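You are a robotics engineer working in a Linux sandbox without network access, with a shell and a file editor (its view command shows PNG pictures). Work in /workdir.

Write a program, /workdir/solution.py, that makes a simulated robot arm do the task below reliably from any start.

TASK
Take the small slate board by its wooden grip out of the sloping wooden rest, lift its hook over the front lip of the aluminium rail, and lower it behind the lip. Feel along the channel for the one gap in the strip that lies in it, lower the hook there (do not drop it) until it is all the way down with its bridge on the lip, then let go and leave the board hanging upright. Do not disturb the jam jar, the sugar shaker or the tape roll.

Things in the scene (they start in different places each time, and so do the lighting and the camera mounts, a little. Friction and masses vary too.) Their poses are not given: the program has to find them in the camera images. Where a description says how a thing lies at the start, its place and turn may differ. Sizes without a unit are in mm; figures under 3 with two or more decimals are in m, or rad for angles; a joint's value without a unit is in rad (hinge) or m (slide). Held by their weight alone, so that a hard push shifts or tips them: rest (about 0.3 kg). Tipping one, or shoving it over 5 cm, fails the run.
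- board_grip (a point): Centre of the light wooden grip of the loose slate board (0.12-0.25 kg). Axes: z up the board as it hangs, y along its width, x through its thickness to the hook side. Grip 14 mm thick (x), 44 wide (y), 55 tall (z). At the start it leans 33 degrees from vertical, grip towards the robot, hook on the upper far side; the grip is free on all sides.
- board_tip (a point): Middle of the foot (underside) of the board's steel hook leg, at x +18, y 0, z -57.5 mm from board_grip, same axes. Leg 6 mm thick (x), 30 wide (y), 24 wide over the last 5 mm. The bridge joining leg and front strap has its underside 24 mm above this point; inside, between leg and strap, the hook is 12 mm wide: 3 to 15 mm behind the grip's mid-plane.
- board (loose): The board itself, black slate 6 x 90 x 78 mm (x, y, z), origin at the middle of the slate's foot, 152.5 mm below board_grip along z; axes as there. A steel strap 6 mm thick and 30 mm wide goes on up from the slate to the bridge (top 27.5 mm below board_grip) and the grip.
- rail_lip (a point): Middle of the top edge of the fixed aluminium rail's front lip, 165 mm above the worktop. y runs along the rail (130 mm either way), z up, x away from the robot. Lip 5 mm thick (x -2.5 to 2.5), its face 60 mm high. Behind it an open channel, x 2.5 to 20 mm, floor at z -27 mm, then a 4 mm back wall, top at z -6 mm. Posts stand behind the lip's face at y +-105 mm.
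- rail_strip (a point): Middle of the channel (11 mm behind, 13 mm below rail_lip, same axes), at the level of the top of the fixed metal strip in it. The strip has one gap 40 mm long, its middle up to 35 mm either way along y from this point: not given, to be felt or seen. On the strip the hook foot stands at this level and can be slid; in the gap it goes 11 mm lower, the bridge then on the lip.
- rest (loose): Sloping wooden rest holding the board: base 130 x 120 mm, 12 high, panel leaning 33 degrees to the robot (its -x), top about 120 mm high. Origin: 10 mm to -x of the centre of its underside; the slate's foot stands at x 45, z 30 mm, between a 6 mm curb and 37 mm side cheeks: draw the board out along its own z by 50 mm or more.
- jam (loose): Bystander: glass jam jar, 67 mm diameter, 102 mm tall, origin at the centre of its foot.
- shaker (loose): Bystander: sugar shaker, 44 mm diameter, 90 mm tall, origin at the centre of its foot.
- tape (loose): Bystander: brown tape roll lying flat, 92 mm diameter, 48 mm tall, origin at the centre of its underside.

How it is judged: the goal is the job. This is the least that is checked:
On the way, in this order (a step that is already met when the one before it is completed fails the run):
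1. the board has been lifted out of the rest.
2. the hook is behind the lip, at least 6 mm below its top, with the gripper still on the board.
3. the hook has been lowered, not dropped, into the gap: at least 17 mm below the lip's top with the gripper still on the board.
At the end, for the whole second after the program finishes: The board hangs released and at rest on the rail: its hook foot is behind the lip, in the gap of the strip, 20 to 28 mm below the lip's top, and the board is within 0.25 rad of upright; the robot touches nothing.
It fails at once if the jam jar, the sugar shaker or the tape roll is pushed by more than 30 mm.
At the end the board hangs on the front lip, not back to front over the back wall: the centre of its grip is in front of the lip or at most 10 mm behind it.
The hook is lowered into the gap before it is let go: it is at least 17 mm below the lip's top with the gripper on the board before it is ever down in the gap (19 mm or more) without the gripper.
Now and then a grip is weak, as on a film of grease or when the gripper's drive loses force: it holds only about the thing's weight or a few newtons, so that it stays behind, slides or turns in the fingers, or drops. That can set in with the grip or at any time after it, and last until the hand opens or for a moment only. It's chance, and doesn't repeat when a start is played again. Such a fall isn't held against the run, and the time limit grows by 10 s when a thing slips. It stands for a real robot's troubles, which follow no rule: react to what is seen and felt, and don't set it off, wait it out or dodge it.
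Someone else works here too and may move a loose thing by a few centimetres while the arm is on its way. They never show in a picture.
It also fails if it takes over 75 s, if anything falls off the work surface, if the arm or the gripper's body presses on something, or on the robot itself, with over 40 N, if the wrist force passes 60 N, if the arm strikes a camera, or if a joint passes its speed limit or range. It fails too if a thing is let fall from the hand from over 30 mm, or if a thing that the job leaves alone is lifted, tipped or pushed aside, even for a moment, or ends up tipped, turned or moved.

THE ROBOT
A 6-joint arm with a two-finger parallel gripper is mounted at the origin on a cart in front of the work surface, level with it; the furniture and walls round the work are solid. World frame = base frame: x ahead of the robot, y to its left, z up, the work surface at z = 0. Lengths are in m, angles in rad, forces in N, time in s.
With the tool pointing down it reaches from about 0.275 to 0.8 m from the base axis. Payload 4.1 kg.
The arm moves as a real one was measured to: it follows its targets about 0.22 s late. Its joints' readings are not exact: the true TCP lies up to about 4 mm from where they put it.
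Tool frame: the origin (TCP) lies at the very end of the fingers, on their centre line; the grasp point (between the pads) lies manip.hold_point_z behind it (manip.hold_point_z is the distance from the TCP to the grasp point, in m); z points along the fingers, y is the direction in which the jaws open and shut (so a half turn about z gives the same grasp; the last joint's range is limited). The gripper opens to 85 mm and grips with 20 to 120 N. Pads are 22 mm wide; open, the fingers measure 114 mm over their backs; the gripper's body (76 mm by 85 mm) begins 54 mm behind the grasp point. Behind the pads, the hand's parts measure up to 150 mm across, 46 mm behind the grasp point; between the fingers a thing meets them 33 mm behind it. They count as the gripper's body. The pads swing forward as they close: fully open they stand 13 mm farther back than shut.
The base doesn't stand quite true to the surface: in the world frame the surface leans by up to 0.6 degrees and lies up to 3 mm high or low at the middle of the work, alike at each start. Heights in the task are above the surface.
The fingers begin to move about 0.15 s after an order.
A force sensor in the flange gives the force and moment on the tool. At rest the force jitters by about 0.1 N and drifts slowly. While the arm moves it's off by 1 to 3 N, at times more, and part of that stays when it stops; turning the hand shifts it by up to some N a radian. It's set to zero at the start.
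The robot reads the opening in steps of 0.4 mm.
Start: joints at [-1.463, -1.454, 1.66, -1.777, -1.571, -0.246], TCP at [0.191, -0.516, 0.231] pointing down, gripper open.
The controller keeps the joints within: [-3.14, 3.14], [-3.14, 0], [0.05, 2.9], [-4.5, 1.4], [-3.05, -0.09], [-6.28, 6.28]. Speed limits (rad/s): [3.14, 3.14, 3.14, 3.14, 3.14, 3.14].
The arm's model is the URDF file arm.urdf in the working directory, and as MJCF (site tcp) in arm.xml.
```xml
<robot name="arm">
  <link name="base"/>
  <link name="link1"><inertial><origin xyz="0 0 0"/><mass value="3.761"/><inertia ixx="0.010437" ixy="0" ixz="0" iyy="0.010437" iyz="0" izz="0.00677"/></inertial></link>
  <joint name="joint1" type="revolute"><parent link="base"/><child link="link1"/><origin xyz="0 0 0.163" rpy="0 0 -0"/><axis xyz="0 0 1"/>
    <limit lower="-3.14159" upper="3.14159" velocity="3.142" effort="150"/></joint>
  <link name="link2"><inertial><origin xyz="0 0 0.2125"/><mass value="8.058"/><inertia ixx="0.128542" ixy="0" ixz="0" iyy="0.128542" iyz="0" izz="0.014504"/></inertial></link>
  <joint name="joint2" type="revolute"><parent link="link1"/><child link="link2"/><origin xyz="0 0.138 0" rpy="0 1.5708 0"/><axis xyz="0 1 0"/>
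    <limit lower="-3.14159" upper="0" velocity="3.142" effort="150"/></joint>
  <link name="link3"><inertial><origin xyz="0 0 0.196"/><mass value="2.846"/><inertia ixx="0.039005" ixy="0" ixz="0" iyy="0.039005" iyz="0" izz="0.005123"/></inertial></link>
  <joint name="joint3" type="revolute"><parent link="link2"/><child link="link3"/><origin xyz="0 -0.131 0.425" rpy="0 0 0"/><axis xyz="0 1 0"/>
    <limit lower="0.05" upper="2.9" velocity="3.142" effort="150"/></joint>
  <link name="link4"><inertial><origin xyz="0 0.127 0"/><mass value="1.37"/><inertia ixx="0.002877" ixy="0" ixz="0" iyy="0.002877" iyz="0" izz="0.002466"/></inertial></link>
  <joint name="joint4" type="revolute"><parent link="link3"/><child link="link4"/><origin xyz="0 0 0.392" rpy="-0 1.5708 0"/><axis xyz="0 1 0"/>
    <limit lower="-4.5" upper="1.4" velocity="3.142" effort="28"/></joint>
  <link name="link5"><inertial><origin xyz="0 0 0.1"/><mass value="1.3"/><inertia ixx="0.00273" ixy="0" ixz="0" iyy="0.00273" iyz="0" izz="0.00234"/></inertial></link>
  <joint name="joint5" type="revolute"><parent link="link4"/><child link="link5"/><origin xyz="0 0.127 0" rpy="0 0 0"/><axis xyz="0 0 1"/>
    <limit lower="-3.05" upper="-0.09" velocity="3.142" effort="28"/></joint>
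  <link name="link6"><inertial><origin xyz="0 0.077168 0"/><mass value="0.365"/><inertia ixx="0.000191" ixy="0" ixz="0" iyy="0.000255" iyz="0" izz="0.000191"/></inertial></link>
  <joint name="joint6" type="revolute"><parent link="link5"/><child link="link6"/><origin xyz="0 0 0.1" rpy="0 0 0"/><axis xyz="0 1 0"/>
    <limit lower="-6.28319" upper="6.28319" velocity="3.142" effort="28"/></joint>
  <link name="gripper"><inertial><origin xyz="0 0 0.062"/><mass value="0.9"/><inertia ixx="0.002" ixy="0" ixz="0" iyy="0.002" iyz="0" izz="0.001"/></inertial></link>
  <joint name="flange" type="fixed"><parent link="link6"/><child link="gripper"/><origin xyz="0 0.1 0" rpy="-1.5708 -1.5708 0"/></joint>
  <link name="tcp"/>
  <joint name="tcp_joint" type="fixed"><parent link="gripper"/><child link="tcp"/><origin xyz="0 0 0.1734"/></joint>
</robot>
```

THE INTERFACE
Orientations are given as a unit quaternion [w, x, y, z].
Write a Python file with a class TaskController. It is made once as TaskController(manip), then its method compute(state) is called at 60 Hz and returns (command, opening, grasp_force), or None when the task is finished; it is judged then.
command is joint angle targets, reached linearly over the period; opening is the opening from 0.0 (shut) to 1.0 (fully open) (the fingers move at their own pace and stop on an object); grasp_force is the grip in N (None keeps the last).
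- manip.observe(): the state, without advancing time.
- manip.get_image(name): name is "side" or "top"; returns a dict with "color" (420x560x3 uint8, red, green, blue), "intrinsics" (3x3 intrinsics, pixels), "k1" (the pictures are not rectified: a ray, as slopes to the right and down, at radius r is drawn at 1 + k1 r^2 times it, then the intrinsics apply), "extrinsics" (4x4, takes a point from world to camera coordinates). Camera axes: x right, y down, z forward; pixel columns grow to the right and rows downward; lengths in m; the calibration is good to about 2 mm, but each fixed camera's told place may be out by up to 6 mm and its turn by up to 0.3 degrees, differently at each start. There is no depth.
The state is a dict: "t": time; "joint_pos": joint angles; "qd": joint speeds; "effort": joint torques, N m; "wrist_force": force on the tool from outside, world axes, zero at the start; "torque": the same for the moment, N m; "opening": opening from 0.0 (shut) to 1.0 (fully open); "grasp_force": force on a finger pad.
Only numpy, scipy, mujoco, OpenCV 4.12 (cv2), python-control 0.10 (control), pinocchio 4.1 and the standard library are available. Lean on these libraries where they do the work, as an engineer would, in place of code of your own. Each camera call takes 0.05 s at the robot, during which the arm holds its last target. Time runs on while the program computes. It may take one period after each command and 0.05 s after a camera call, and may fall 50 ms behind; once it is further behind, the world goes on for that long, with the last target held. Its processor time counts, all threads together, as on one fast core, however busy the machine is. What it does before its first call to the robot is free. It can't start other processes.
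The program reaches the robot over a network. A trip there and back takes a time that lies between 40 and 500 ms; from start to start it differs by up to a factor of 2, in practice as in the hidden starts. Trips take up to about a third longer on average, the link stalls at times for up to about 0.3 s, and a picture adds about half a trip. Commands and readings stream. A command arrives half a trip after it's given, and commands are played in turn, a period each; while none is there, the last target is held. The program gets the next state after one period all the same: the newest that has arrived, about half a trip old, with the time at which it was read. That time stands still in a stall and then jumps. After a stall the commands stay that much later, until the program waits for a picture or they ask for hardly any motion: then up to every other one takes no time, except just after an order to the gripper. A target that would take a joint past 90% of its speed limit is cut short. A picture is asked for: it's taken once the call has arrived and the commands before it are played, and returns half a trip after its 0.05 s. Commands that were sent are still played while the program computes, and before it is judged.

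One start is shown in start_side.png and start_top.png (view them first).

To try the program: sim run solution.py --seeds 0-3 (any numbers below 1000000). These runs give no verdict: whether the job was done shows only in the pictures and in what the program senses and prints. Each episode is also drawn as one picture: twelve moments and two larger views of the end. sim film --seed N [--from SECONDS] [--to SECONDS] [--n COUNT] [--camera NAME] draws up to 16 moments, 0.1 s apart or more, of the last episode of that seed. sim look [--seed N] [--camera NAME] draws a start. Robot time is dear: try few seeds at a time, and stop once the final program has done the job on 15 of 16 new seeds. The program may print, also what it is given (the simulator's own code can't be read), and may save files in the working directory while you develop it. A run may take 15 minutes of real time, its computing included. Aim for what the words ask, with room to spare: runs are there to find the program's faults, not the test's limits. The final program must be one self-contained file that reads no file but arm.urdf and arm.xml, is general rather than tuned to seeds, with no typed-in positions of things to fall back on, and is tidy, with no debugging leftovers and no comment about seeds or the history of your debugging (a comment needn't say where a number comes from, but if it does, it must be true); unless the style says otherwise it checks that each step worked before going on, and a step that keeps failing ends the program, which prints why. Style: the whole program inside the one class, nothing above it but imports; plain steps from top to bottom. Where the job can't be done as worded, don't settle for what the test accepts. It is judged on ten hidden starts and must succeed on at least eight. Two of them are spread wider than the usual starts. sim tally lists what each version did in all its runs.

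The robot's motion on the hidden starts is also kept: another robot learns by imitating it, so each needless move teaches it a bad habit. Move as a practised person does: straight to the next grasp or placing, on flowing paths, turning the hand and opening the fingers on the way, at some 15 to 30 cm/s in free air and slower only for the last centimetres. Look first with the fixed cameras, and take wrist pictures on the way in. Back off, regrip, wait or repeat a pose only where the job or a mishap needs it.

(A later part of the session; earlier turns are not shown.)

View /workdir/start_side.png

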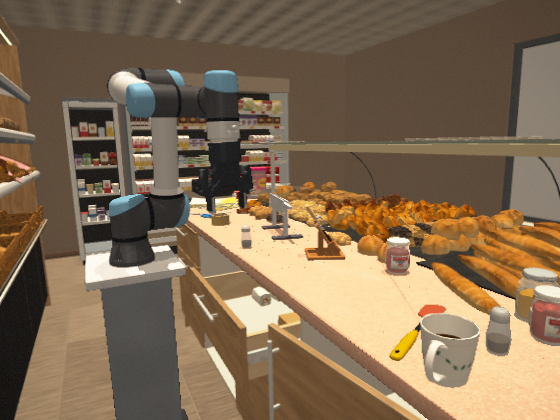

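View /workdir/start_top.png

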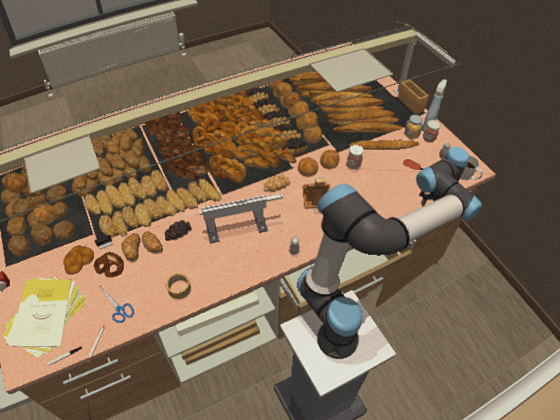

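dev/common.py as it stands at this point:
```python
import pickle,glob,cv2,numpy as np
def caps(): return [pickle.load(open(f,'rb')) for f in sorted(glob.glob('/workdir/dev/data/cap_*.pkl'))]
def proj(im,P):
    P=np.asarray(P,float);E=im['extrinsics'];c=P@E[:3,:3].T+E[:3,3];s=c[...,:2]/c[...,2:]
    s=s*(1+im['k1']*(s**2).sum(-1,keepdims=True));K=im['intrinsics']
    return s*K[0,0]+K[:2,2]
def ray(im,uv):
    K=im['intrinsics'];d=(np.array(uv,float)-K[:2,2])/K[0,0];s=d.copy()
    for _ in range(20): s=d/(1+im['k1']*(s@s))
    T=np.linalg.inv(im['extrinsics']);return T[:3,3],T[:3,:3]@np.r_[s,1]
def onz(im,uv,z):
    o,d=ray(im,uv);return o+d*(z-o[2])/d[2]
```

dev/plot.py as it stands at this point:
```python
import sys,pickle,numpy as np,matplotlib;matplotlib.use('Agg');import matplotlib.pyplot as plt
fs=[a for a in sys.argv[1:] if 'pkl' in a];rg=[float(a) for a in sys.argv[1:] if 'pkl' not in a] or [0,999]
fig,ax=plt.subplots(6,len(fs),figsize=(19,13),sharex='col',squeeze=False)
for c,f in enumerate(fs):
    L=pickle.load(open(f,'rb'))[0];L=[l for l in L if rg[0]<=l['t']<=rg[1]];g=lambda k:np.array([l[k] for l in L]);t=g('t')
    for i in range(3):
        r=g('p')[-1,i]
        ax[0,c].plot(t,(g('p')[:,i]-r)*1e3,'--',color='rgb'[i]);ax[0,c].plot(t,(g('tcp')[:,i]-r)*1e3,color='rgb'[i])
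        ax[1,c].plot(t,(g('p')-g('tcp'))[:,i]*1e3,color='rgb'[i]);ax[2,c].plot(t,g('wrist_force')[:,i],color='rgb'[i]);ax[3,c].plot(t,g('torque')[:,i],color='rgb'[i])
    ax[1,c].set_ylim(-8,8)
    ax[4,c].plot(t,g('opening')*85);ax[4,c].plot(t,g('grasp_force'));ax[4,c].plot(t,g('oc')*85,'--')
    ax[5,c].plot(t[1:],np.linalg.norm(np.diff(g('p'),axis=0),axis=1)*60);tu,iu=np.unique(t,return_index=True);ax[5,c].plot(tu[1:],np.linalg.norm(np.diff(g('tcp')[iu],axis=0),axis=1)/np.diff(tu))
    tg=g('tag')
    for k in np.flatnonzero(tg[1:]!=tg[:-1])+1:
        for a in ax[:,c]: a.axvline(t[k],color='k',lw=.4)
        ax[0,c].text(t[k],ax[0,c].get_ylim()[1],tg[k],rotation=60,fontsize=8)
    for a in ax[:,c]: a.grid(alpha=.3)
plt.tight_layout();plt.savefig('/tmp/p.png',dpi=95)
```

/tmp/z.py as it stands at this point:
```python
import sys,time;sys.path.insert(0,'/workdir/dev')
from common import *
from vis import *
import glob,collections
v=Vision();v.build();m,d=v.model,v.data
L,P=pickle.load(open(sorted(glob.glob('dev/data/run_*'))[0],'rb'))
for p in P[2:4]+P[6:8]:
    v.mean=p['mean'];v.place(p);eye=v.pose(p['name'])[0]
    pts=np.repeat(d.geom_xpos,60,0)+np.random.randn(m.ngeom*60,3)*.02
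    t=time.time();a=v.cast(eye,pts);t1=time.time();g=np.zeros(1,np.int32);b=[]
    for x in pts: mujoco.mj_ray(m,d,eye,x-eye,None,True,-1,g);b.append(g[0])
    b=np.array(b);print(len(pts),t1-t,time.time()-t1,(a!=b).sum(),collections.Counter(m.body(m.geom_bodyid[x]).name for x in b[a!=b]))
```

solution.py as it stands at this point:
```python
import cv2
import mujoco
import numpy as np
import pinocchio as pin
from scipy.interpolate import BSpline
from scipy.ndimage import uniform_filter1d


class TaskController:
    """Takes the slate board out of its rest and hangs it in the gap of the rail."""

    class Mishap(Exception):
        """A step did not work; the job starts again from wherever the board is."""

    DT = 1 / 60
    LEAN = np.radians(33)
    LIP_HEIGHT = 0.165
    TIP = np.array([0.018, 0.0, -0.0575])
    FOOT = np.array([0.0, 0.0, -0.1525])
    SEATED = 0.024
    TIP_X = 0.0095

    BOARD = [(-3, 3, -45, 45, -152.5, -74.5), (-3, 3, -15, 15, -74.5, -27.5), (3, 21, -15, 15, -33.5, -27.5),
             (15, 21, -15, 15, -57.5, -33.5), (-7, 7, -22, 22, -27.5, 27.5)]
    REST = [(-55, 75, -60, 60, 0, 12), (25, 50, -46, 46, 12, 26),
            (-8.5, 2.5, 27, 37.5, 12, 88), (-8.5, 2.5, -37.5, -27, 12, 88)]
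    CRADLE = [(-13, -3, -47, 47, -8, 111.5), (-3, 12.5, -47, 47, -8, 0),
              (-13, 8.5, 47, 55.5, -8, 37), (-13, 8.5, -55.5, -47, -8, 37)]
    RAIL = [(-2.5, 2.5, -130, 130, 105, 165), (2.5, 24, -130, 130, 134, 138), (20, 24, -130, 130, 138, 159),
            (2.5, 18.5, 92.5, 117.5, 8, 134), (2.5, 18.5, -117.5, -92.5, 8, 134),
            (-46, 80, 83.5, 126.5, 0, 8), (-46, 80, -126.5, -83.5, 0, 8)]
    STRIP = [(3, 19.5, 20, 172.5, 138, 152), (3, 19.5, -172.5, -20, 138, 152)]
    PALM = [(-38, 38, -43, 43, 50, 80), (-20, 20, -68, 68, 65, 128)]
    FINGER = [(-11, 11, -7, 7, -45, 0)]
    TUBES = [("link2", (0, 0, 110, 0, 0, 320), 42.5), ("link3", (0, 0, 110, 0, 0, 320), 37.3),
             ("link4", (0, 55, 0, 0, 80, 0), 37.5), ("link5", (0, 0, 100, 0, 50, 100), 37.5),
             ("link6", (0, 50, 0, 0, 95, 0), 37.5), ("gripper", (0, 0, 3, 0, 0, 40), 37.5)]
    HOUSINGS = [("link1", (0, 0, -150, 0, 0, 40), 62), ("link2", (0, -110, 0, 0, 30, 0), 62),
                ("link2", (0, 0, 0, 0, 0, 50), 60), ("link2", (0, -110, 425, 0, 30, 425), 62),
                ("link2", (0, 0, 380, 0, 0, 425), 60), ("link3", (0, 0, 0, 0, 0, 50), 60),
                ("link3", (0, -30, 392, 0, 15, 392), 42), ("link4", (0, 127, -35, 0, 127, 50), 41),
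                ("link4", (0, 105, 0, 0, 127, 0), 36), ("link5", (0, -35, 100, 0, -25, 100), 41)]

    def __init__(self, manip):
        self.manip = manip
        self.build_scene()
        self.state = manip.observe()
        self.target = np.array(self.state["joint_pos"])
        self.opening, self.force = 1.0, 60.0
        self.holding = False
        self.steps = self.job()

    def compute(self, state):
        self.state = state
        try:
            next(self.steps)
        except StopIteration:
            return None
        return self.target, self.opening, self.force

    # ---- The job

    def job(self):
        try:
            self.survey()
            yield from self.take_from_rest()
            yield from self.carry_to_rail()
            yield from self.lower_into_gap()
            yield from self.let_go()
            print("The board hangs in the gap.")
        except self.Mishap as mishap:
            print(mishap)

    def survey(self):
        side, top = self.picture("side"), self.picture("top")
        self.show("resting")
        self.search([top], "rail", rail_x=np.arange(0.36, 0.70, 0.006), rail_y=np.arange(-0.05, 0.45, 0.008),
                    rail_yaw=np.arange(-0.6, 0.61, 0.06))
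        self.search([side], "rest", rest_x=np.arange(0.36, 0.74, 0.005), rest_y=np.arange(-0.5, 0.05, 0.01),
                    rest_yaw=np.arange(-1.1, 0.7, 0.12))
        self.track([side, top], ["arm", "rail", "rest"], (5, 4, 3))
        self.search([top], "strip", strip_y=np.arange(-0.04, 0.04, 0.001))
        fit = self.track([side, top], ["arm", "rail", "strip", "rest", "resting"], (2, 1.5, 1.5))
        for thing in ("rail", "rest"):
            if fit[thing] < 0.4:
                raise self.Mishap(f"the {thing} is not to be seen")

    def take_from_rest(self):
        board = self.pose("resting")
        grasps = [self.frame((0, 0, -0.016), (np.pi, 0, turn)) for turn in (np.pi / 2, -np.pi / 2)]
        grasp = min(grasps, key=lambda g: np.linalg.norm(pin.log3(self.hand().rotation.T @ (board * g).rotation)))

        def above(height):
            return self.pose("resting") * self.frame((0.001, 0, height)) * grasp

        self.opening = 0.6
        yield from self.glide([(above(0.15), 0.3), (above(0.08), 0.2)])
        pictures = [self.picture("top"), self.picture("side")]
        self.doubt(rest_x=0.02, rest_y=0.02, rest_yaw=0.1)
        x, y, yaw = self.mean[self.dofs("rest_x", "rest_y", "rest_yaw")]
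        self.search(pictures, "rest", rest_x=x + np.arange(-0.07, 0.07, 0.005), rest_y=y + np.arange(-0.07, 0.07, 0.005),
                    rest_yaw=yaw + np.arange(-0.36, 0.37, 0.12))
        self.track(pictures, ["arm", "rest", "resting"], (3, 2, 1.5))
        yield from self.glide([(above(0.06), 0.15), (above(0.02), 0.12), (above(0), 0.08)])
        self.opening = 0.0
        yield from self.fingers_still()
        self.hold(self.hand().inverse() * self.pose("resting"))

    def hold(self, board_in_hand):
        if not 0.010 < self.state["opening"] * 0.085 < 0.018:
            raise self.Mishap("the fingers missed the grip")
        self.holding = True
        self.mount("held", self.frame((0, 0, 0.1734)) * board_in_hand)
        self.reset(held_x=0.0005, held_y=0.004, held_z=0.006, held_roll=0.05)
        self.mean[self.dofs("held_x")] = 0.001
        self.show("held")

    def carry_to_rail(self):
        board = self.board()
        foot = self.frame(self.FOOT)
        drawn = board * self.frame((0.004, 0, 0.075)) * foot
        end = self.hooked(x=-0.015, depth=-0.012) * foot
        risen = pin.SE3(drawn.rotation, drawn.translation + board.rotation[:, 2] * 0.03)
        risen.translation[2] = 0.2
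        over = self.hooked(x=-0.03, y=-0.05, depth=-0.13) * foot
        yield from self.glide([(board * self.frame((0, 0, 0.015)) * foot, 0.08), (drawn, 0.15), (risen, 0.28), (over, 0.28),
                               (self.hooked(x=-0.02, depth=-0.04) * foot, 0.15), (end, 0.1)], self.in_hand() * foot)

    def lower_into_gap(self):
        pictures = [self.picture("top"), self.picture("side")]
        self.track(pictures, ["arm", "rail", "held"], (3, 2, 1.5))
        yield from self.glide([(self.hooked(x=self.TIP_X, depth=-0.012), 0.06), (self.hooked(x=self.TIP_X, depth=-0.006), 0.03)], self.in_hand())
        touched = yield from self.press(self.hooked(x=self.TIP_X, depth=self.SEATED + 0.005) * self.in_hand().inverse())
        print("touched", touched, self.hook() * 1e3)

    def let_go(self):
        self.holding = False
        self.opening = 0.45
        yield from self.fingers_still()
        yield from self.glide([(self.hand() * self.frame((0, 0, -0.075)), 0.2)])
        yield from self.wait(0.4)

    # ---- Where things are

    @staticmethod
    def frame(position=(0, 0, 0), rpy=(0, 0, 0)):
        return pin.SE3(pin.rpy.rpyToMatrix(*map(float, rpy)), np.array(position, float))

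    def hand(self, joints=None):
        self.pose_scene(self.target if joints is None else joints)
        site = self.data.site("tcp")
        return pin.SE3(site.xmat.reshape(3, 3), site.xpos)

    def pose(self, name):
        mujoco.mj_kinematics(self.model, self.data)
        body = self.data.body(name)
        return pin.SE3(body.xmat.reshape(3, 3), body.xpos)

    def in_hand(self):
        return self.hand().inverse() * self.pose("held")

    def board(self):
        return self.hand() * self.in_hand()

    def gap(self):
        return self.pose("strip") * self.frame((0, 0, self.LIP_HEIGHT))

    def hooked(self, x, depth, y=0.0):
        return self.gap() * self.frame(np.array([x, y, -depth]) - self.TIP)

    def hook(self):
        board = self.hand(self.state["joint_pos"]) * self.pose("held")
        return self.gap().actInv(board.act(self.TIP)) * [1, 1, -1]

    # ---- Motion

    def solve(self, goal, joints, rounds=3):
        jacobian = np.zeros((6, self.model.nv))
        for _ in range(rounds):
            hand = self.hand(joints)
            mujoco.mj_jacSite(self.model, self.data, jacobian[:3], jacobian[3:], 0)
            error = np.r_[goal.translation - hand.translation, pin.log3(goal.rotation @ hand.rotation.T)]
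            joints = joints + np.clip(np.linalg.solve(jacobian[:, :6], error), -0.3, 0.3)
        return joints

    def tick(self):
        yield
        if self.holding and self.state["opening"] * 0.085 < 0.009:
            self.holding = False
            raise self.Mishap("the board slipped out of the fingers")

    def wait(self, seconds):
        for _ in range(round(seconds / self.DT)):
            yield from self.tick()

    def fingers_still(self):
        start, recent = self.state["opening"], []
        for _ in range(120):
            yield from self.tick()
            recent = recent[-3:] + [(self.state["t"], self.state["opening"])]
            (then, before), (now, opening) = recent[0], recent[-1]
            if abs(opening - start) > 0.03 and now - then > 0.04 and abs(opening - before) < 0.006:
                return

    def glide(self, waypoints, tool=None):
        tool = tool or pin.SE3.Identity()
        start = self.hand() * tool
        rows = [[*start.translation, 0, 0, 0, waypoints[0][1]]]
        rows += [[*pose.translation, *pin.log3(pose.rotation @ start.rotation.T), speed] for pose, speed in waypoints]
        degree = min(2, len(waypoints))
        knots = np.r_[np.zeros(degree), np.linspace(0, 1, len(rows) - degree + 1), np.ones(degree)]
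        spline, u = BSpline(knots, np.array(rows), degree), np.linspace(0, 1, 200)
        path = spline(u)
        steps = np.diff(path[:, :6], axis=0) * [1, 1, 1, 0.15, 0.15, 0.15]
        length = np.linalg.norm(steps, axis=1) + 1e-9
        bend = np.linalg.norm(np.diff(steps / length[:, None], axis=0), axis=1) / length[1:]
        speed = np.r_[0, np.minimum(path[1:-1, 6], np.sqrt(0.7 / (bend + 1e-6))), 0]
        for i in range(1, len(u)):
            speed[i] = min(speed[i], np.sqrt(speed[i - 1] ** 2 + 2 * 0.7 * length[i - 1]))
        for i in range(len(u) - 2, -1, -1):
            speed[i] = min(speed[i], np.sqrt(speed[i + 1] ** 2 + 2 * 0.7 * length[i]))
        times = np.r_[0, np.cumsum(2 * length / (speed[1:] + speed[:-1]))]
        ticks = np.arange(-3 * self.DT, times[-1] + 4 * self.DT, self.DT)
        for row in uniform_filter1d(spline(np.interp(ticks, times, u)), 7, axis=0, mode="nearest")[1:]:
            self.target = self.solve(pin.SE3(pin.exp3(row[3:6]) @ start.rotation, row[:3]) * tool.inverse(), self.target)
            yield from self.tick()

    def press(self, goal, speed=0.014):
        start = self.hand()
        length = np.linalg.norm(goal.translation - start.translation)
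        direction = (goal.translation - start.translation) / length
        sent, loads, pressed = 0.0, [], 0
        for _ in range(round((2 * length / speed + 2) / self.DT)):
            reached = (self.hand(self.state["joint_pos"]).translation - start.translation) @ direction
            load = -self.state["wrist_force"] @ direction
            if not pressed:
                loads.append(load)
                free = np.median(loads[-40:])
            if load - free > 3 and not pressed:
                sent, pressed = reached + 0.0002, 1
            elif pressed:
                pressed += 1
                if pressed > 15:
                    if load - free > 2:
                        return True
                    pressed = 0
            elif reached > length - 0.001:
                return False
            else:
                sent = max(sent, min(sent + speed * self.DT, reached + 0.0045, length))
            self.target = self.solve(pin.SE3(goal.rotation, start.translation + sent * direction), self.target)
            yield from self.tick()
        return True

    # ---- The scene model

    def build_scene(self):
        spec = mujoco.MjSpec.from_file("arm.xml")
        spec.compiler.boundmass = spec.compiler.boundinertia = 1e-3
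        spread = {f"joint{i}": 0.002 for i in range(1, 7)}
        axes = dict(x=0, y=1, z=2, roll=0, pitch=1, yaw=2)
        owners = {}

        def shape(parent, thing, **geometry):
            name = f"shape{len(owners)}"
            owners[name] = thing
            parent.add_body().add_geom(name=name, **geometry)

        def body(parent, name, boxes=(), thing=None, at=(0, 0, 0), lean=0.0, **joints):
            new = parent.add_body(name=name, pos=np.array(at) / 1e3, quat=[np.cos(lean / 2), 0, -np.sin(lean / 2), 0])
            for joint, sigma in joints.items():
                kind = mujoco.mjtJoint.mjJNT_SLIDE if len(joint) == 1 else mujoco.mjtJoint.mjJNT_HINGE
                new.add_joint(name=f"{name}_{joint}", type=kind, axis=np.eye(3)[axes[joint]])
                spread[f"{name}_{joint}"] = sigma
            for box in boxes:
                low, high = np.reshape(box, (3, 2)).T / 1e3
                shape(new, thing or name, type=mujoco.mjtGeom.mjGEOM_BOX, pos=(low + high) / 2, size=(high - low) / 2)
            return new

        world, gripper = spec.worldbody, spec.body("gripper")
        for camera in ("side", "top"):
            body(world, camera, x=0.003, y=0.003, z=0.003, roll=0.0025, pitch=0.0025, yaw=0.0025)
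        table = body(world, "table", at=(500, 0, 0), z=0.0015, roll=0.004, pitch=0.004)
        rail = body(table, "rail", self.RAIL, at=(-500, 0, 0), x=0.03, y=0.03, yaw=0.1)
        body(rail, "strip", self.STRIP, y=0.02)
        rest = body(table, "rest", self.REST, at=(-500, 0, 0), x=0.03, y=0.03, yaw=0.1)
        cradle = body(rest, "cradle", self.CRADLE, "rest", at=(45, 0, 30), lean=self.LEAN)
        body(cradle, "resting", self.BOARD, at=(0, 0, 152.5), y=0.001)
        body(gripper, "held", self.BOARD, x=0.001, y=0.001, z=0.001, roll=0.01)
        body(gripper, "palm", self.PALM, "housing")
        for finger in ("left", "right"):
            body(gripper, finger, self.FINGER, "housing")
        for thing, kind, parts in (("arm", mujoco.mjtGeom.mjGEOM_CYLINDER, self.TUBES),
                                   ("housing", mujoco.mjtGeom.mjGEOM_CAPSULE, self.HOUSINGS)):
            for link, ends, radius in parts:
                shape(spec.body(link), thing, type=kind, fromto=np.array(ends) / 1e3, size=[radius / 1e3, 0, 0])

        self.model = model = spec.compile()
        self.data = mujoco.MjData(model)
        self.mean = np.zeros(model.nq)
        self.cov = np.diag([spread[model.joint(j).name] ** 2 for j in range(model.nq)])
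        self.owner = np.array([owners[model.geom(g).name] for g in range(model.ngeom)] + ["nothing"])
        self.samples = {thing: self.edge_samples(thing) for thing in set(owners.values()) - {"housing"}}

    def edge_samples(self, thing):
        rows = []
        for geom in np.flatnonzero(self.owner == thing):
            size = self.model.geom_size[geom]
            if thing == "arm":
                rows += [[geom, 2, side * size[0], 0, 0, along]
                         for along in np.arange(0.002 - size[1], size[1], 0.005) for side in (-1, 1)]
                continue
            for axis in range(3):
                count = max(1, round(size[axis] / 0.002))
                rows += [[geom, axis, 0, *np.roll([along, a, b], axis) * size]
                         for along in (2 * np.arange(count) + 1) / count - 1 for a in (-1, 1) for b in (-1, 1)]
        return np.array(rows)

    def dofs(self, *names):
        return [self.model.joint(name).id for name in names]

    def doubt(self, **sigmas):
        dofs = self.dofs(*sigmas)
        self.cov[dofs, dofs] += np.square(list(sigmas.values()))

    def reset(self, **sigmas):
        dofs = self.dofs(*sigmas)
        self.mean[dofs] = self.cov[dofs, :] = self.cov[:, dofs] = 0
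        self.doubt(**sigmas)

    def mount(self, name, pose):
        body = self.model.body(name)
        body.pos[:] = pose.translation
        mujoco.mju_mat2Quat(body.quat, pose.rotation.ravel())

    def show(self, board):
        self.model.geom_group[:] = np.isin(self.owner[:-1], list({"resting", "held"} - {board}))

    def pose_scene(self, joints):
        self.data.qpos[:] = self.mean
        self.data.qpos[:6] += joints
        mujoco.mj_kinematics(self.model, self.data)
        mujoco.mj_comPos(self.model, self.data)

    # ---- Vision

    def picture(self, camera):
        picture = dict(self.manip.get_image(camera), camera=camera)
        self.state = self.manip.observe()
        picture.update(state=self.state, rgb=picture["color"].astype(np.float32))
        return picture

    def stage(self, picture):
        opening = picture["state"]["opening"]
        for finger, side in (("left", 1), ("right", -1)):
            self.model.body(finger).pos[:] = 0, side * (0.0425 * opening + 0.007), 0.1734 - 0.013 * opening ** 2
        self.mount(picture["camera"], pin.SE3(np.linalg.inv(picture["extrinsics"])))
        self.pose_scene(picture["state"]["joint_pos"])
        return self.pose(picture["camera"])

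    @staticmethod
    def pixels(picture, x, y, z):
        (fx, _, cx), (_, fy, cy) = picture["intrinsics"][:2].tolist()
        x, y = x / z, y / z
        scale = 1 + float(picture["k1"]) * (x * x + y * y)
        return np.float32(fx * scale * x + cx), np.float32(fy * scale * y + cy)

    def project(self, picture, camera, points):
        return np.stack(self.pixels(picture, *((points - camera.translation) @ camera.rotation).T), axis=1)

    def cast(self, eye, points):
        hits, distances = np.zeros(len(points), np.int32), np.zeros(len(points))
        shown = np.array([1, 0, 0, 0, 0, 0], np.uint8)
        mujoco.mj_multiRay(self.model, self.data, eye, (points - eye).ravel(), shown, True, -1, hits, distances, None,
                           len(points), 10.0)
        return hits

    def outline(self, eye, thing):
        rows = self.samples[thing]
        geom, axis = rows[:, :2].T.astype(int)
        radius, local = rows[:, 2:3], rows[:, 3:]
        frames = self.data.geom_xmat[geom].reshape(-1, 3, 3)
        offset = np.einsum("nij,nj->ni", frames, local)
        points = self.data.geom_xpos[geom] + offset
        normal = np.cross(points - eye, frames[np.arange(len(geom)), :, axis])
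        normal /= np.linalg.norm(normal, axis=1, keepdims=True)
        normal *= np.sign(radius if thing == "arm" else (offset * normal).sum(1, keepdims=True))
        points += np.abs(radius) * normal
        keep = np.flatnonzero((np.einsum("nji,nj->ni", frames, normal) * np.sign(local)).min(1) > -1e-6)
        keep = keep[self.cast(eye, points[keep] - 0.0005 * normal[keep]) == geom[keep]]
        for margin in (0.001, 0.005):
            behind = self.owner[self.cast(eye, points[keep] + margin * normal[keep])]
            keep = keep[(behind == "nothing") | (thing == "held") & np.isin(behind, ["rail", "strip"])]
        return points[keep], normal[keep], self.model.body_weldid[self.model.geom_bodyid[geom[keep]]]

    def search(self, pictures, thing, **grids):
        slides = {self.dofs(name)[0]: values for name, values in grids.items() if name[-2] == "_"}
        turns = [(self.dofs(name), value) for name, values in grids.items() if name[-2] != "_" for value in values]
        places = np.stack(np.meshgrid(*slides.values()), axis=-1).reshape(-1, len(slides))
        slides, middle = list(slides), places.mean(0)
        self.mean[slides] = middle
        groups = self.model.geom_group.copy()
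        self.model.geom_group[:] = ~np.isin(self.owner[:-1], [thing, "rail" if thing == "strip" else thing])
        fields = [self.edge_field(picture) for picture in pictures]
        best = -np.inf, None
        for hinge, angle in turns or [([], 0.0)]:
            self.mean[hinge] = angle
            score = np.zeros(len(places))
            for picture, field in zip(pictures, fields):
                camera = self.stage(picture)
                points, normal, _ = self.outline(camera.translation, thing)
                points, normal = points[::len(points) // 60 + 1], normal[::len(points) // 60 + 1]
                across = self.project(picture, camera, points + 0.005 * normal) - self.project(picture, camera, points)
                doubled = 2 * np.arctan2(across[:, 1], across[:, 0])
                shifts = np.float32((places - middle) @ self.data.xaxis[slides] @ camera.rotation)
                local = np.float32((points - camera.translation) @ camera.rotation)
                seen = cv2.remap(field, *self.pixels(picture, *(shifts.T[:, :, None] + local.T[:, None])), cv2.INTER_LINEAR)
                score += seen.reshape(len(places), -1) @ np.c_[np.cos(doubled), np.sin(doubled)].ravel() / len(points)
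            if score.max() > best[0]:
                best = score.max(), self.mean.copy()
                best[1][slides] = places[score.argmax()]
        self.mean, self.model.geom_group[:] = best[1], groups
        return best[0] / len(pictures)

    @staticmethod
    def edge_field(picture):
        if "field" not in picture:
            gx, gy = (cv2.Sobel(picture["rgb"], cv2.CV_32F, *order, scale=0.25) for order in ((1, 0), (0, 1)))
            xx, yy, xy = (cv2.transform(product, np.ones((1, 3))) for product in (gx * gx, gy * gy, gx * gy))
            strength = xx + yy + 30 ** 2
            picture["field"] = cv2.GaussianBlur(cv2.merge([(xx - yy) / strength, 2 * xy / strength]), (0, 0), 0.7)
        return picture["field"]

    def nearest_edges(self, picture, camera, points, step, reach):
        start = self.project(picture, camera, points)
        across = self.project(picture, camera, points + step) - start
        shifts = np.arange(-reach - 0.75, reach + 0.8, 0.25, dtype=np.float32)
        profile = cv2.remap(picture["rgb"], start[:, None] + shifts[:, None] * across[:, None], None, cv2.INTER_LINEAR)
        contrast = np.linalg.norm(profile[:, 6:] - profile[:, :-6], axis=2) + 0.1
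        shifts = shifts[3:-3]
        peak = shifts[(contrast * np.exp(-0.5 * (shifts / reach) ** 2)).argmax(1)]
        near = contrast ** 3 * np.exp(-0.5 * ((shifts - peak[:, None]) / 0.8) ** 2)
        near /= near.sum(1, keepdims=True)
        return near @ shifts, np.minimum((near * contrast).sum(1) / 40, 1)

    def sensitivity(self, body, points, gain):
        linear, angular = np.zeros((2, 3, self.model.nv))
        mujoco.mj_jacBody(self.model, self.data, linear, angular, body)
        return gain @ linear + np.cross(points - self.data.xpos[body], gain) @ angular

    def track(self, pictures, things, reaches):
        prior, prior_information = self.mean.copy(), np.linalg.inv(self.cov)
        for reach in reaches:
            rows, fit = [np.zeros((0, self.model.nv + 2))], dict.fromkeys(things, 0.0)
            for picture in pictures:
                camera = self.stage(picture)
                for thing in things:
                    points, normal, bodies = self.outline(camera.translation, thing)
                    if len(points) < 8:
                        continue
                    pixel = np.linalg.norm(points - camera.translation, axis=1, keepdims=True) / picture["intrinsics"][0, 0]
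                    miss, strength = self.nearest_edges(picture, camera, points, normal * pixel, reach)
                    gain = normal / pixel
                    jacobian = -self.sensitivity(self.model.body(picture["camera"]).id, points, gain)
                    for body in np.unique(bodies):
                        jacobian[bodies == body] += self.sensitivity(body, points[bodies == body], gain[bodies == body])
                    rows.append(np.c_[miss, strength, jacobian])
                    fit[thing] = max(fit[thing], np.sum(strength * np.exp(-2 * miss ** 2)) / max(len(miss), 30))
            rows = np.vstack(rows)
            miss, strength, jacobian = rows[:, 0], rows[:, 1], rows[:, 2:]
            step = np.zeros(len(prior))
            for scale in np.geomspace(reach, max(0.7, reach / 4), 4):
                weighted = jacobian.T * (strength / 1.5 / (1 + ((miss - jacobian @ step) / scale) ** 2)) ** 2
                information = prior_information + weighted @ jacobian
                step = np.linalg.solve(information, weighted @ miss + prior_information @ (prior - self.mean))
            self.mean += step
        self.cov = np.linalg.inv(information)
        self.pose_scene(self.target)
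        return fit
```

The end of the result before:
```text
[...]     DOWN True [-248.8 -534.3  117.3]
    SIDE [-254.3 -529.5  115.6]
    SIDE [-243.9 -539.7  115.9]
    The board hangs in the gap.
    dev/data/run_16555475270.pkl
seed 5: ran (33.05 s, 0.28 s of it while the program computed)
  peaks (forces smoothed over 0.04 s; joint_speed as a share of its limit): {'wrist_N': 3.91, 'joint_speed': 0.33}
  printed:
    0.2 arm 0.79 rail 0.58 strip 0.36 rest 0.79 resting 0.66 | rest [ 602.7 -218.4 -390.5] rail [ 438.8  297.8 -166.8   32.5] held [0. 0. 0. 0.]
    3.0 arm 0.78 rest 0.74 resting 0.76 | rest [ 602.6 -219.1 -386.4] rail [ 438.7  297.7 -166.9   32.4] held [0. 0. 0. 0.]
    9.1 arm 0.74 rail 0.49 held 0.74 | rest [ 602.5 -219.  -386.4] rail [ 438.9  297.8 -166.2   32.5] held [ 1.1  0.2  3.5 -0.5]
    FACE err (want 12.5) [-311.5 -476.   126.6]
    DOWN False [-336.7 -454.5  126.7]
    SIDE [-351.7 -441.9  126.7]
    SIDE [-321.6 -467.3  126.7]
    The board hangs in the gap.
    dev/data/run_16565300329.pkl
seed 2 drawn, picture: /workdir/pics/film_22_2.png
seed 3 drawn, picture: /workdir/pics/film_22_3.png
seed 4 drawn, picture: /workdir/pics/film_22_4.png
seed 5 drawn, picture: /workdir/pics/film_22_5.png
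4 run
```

```bash
cd /workdir; python3 - <<'E'
s=open('solution.py').read()
s=s.replace('''        board = self.hand(self.state["joint_pos"]) * self.pose("held")
        return self.gap().actInv(board.act(self.TIP)) * [1, 1, -1]''','''        self.pose_scene(self.state["joint_pos"])
        return self.gap().actInv(self.pose("held").act(self.TIP)) * [1, 1, -1]''')
a=s.index('    def search(');b=s.index('    @staticmethod\n    def edge_field')
s=s[:a]+'''    def search(self, pictures, thing, count, **grids):
        slides = {self.dofs(name)[0]: values for name, values in grids.items() if name[-2] == "_"}
        turns = [(self.dofs(name), value) for name, values in grids.items() if name[-2] != "_" for value in values]
        places = np.stack(np.meshgrid(*slides.values()), axis=-1).reshape(-1, len(slides))
        slides, middle, turns = list(slides), places.mean(0), turns or [([], 0.0)]
        mean, groups = self.mean.copy(), self.model.geom_group.copy()
        self.mean[slides] = middle
        self.model.geom_group[:] = ~np.isin(self.owner[:-1], ["rail", "strip"] if thing in ("rail", "strip") else thing)
        scores = np.zeros((len(turns), len(places)))
        for score, (hinge, angle) in zip(scores, turns):
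            self.mean[hinge] = angle
            for picture in pictures:
                camera = self.stage(picture)
                points, normal, _ = self.outline(camera.translation, thing)
                points, normal = points[::len(points) // 80 + 1], normal[::len(points) // 80 + 1]
                across = self.project(picture, camera, points + 0.005 * normal) - self.project(picture, camera, points)
                doubled = 2 * np.arctan2(across[:, 1], across[:, 0])
                shifts = np.float32((places - middle) @ self.data.xaxis[slides] @ camera.rotation)
                local = np.float32((points - camera.translation) @ camera.rotation)
                where = self.pixels(picture, *(shifts.T[:, :, None] + local.T[:, None]))
                seen = cv2.remap(self.edge_field(picture), *where, cv2.INTER_LINEAR).reshape(len(places), -1)
                score += seen @ np.float32([np.cos(doubled), np.sin(doubled)]).T.ravel() / len(points)
        self.mean, self.model.geom_group[:] = mean, groups
        guesses = []
        for _ in range(count):
            turn, place = np.unravel_index(scores.argmax(), scores.shape)
            guesses.append(mean.copy())
            guesses[-1][slides], guesses[-1][turns[turn][0]] = places[place], turns[turn][1]
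            scores[max(0, turn - 2):turn + 3, np.linalg.norm(places - places[place], axis=1) < 0.014] = -np.inf
        return guesses

    def choose(self, guesses, pictures, things):
        cov, tried = self.cov, []
        for self.mean in guesses:
            tried.append((self.track(pictures, things, (3, 2))[things[0]], self.mean))
            self.cov = cov
        self.mean = max(tried, key=lambda trial: trial[0])[1]

'''+s[b:]
a=s.index('        self.search([top], "rail"');b=s.index('        for thing in ("rail", "rest"):')
s=s[:a]+'''        self.track([side, top], ["arm"], (4, 3, 2))
        self.choose(self.search([top], "rail", 4, rail_x=np.arange(0.36, 0.70, 0.005), rail_y=np.arange(-0.05, 0.45, 0.01),
                                rail_yaw=np.arange(-0.6, 0.61, 0.06)), [side, top], ["rail"])
        self.choose(self.search([side], "rest", 3, rest_x=np.arange(0.36, 0.74, 0.005), rest_y=np.arange(-0.5, 0.05, 0.01),
                                rest_yaw=np.arange(-1.1, 0.7, 0.12)), [side, top], ["rest"])
        self.mean, = self.search([top], "strip", 1, strip_y=np.arange(-0.04, 0.04, 0.001))
        fit = self.track([side, top], ["rail", "strip", "rest", "resting"], (2, 1.5, 1.5))
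'''+s[b:]
s=s.replace('''        self.search(pictures, "rest", rest_x''','''        self.mean, = self.search(pictures, "rest", 1, rest_x''')
s=s.replace('''            rows, fit = [np.zeros((0, self.model.nv + 2))], dict.fromkeys(things, 0.0)''','''            rows, matches = [np.zeros((0, self.model.nv + 2))], {thing: [] for thing in things}''')
s=s.replace('''fit[thing] = max(fit[thing], np.sum(strength * np.exp(-2 * miss ** 2)) / max(len(miss), 30))''','''matches[thing].extend(strength * np.exp(-2 * miss ** 2))''')
s=s.replace('''        return fit
''','''        return {thing: sum(match) / max(len(match), 30) for thing, match in matches.items()}
''')
open('solution.py','w').write(s)
E
cat > dev/off.py <<'E'
import sys,time;sys.path[:0]=['/workdir/dev','/workdir']
from common import *
from solution import *
np.set_printoptions(precision=1,suppress=True,linewidth=200)
q0=np.array([-1.4631  , -1.453488,  1.660008, -1.77732 , -1.570788, -0.246084])
class M:
    def __init__(s,c,st=None): s.c=c;s.st=st or dict(joint_pos=q0,opening=1.,t=0,qd=np.zeros(6))
    def observe(s): return s.st
    def get_image(s,n): return s.c[n][0]
E
cat > /tmp/z.py <<'E'
import sys;sys.path.insert(0,'/workdir/dev')
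from off import *
C=caps();I=pickle.load(open('dev/data/init.pkl','rb'))
class T(TaskController):
    def track(s,P,T,R):
        f=super().track(P,T,R);s.out.append('/'.join('%.2f'%x for x in f.values()));return f
for i,c in enumerate(C):
    v=T(M(c));v.out=[];t=time.process_time();v.survey()
    g=lambda *n:v.mean[v.dofs(*n)]*1e3
    print(i,*v.out,g('rest_x','rest_y','rest_yaw')-I[i][0][[0,1,3]]*1e3,g('rail_x','rail_y','rail_yaw','strip_y')-I[i][1][[0,1,3,4]]*[1e3,1e3,1e3,1],'%.2f'%(time.process_time()-t))
for f in ['16558404126','16554766590','16555475270']:
    L,P=pickle.load(open('dev/data/run_%s.pkl'%f,'rb'));p=P[5];v.mean=p['mean'];v.model.body_pos[:]=p['pos'];v.model.body_quat[:]=p['quat']
    for a,b in zip(L,L[1:]):
        if a['tag'] in('lower_in','lower_in/press') and b['tag']!=a['tag']: v.state=b;print(a['tag'],v.hook()*1e3,end=' ')
    print()
E
OMP_NUM_THREADS=1 python3 /tmp/z.py; python3 dev/plot.py dev/data/run_16558404126.pkl dev/data/run_16554766590.pkl
```

View /tmp/p.png

```text
0 0.80 0.75 0.56 0.37 0.42 0.70 0.58 0.66 0.77/0.66/0.73/0.66 [ 3.8 15.2 34.9] [ 9.1 -8.7  3.  -0.1] 0.66
1 0.72 0.67 0.39 0.45 0.44 0.75 0.59 0.73 0.77/0.78/0.77/0.78 [-13.  -17.6   6.5] [ 0.3  5.1 -6.9 -1.6] 0.67
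2 0.76 0.77 0.42 0.43 0.32 0.72 0.60 0.72 0.79/0.81/0.75/0.57 [11.  18.2 36.7] [-2.6  3.2  4.3  0.7] 0.67
3 0.79 0.75 0.45 0.31 0.46 0.71 0.50 0.68 0.78/0.76/0.72/0.65 [ -4.9 -12.3  -0.9] [-5.8  1.2 -1.  -0.3] 0.66
4 0.72 0.78 0.46 0.49 0.54 0.75 0.74 0.44 0.82/0.82/0.78/0.59 [-6.  -6.9 13.1] [-0.8  2.1 -6.  -0.1] 0.64
5 0.74 0.70 0.48 0.44 0.35 0.72 0.62 0.60 0.77/0.82/0.75/0.66 [ 0.2 -8.1 -1.2] [6.5 2.5 2.3 0.1] 0.64
6 0.72 0.73 0.50 0.39 0.29 0.73 0.50 0.72 0.75/0.81/0.77/0.65 [ 8.8 10.8  5.6] [13.   1.1  1.2 -0.1] 0.65
7 0.72 0.67 0.38 0.43 0.41 0.74 0.57 0.53 0.73/0.83/0.77/0.68 [8.1 3.  9.3] [-3.5  0.7 -1.9 -0.9] 0.69
8 0.76 0.74 0.43 0.36 0.45 0.78 0.78 0.51 0.76/0.74/0.80/0.64 [ 4.2 16.7 49.7] [ 2.8  4.4  3.  -1.5] 0.52
9 0.73 0.75 0.48 0.39 0.50 0.54 0.28 0.53 0.78/0.80/0.57/0.64 [ 0.4 -3.6 12.5] [ 2.3 -1.   1.1  0.4] 0.53
10 0.78 0.71 0.35 0.51 0.46 0.80 0.63 0.66 0.75/0.79/0.82/0.67 [ -5.2 -14.2  18.7] [11.   1.  -2.8  0.5] 0.52
11 0.77 0.77 0.43 0.49 0.49 0.69 0.64 0.69 0.80/0.84/0.72/0.52 [11.1  5.1 33.2] [-6.7  0.6  0.5 -1.1] 0.51
12 0.74 0.70 0.46 0.49 0.47 0.72 0.61 0.70 0.75/0.85/0.75/0.71 [10.2  1.1 -9.8] [ 1.6  0.3  3.4 -0.9] 0.51
13 0.75 0.74 0.52 0.56 0.34 0.73 0.69 0.42 0.78/0.78/0.74/0.54 [ 4.9  6.  37.4] [-5.   1.3  1.1 -0.2] 0.54
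14 0.82 0.67 0.40 0.43 0.49 0.80 0.79 0.44 0.77/0.71/0.81/0.62 [ 9.9 10.  38.7] [ 1.3 -6.5  3.5  1.2] 0.53
15 0.70 0.71 0.50 0.45 0.41 0.77 0.76 0.69 0.75/0.77/0.79/0.57 [  8.3  12.7 -10.3] [ 3.5 -3.8 -8.6  0.1] 0.48
lower_in [11.8 -0.  -9.8] lower_in/press [10.   0.3 21.3] lower_in [ 9.5  2.2 21.1] lower_in [ 9.4 -8.  21.1] lower_in/press [10.2  0.4 21.5] 
lower_in [11.  -0.  -9.8] lower_in/press [10.5  0.1 21.3] lower_in [ 9.5  4.  21. ] lower_in [ 9.5 -6.2 21. ] lower_in/press [10.1  0.  21.2] 
lower_in [10.8 -0.  -9.8] lower_in/press [10.3  0.2 22.6] lower_in [ 9.4  4.3 21.2] lower_in [ 9.4 -6.1 21.2] lower_in/press [10.2  0.2 22.6]
```

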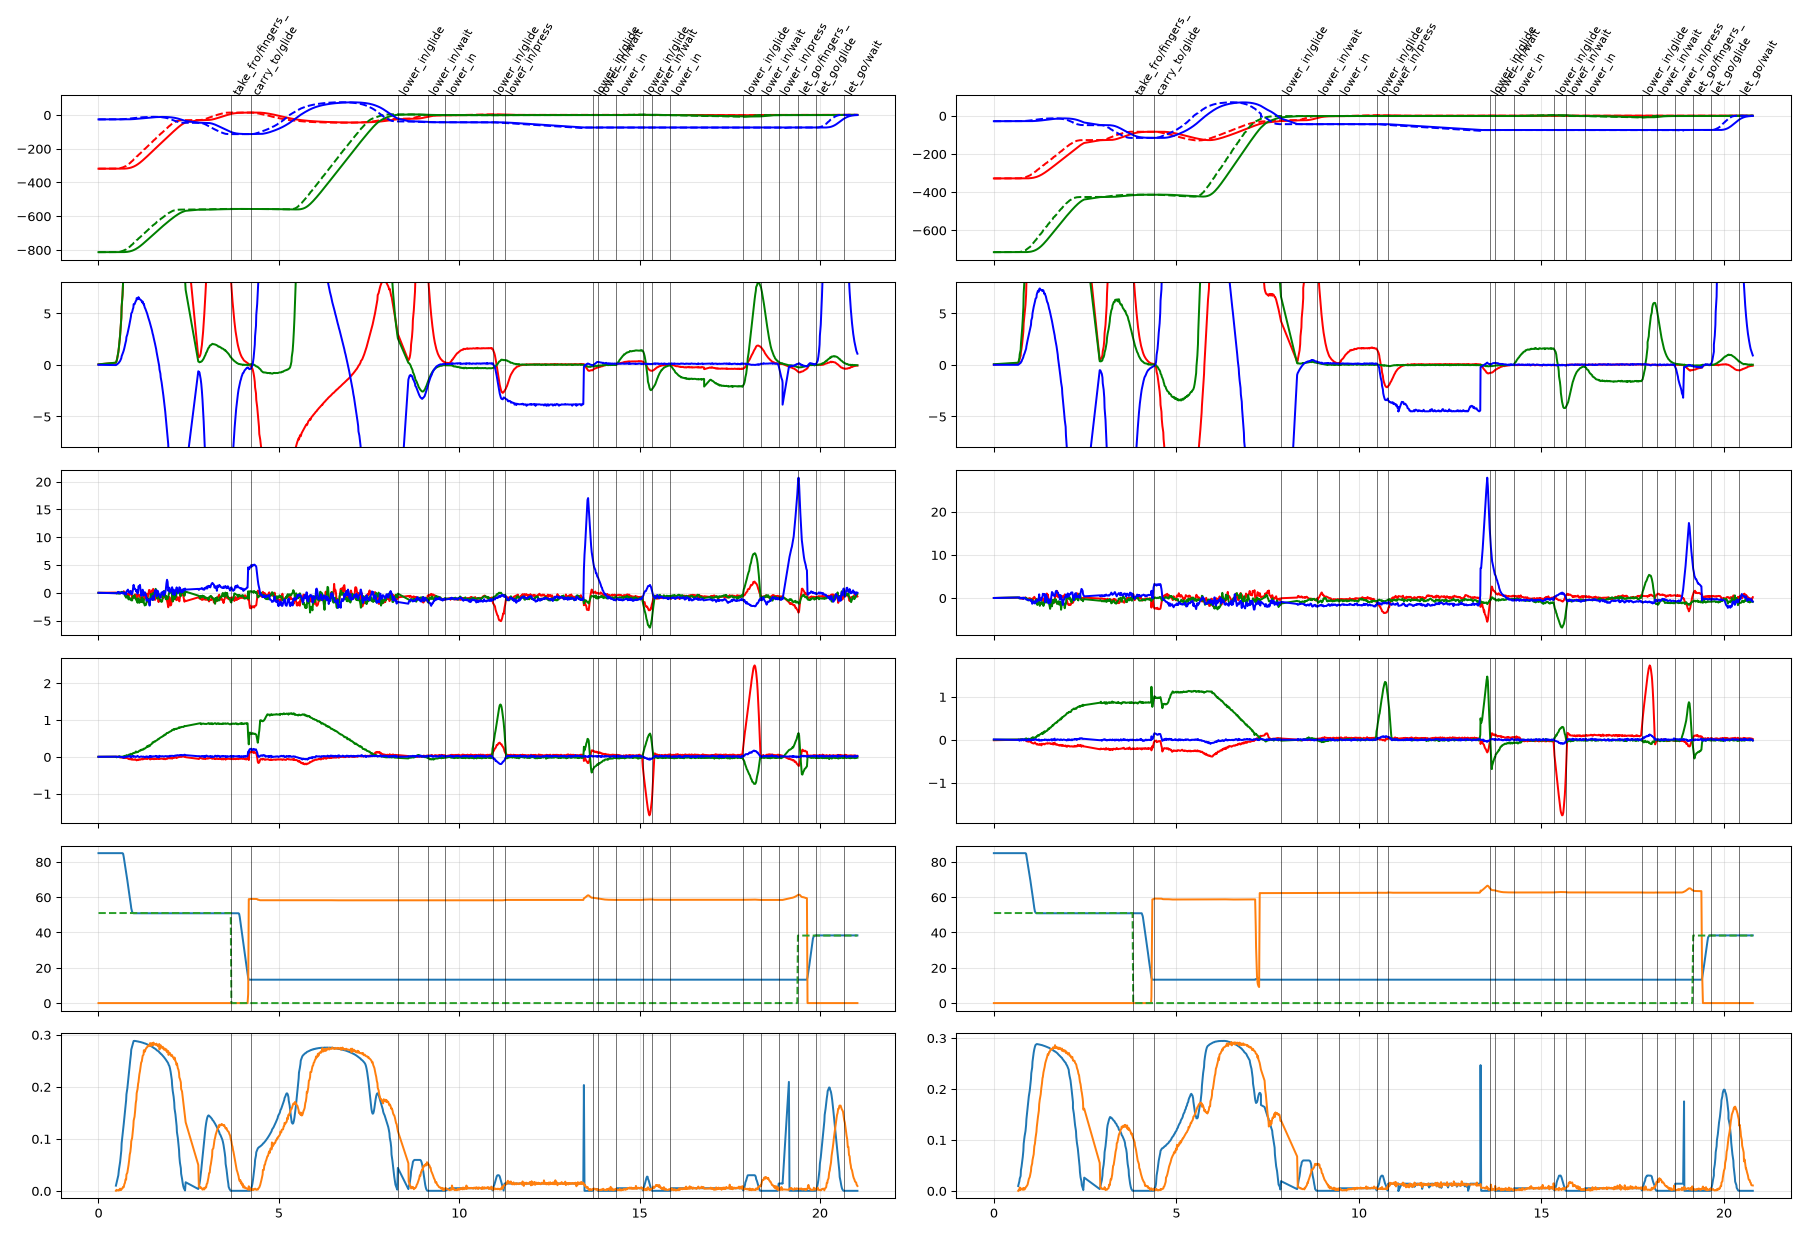

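```bash
cd /workdir; cat > /tmp/z.py <<'E'
import sys;sys.path.insert(0,'/workdir/dev')
from off import *
from scipy.interpolate import CubicHermiteSpline as H
for f in ['16558404126','16554766590','16555475270','16565300329']:
    L,P=pickle.load(open('dev/data/run_%s.pkl'%f,'rb'))
    v=TaskController(M(None))
    for p in P: p['rgb']=p['color'].astype(np.float32)
    v.mean=P[1]['mean'].copy();v.cov=P[2]['cov0'].copy();v.show('resting');v.track(P[6:8],['arm'],(3,2,1.5))
    print(f,'trip',P[0]['state']['t']-.05,P[1]['state']['t']-P[0]['state']['t'])
    for k in (2,3,4,5):
        p=P[k];a=p['state'];b=P[k-1]['state'] if k%2 else [l for l in L if l['t']<a['t']-.02][-1]
        h=H([b['t'],a['t']],[b['joint_pos'],a['joint_pos']],[b['qd'],a['qd']]);out=[]
        for d in np.arange(0,.15,.02):
            q=dict(p,state=dict(a,joint_pos=h(a['t']-d)));cam=v.stage(q);pts,n,_=v.outline(cam.translation,'arm')
            px=np.linalg.norm(pts-cam.translation,axis=1,keepdims=True)/p['intrinsics'][0,0];m,s=v.nearest_edges(q,cam,pts,n*px,2.5);out.append((s*np.exp(-2*m**2)).mean()*100)
        print('  ',p['camera'],'dt %.3f'%(a['t']-b['t']),np.array(out).round(0),'moved in .08 s: %.1f'%(1e3*np.linalg.norm(v.hand(h(a['t']-.08)).translation-v.hand(a['joint_pos']).translation)))
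E
OMP_NUM_THREADS=1 python3 /tmp/z.py
```

```text
16558404126 trip 0.05829999999999999 0.1417
   top dt 0.142 [57. 62. 68. 73. 78. 79. 78. 72.] moved in .08 s: 5.6
   side dt 0.133 [61. 61. 60. 58. 58. 56. 56. 55.] moved in .08 s: 1.9
   top dt 0.142 [51. 52. 57. 62. 69. 73. 73. 66.] moved in .08 s: 5.3
   side dt 0.125 [60. 60. 61. 61. 61. 61. 59. 56.] moved in .08 s: 2.0
16554766590 trip 0.0833 0.1667
   top dt 0.192 [45. 46. 45. 47. 50. 54. 57. 55.] moved in .08 s: 5.3
   side dt 0.158 [63. 63. 64. 64. 64. 65. 65. 65.] moved in .08 s: 1.4
   top dt 0.258 [47. 52. 60. 66. 71. 73. 70. 58.] moved in .08 s: 5.2
   side dt 0.167 [74. 74. 74. 74. 74. 74. 73. 72.] moved in .08 s: 1.3
16555475270 trip 0.09169999999999999 0.16660000000000003
   top dt 0.183 [60. 64. 69. 71. 74. 72. 67. 59.] moved in .08 s: 5.2
   side dt 0.167 [76. 75. 76. 75. 75. 74. 75. 74.] moved in .08 s: 1.3
   top dt 0.283 [50. 55. 61. 66. 71. 70. 62. 50.] moved in .08 s: 5.2
   side dt 0.175 [66. 67. 68. 68. 68. 69. 69. 70.] moved in .08 s: 1.2
16565300329 trip 0.0417 0.125
   top dt 0.175 [60. 63. 67. 69. 68. 60. 50. 38.] moved in .08 s: 6.4
   side dt 0.125 [75. 75. 74. 74. 74. 73. 71. 68.] moved in .08 s: 2.4
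   top dt 0.183 [68. 71. 71. 69. 63. 54. 43. 33.] moved in .08 s: 5.7
   side dt 0.125 [67. 67. 68. 69. 70. 71. 70. 68.] moved in .08 s: 2.2
```

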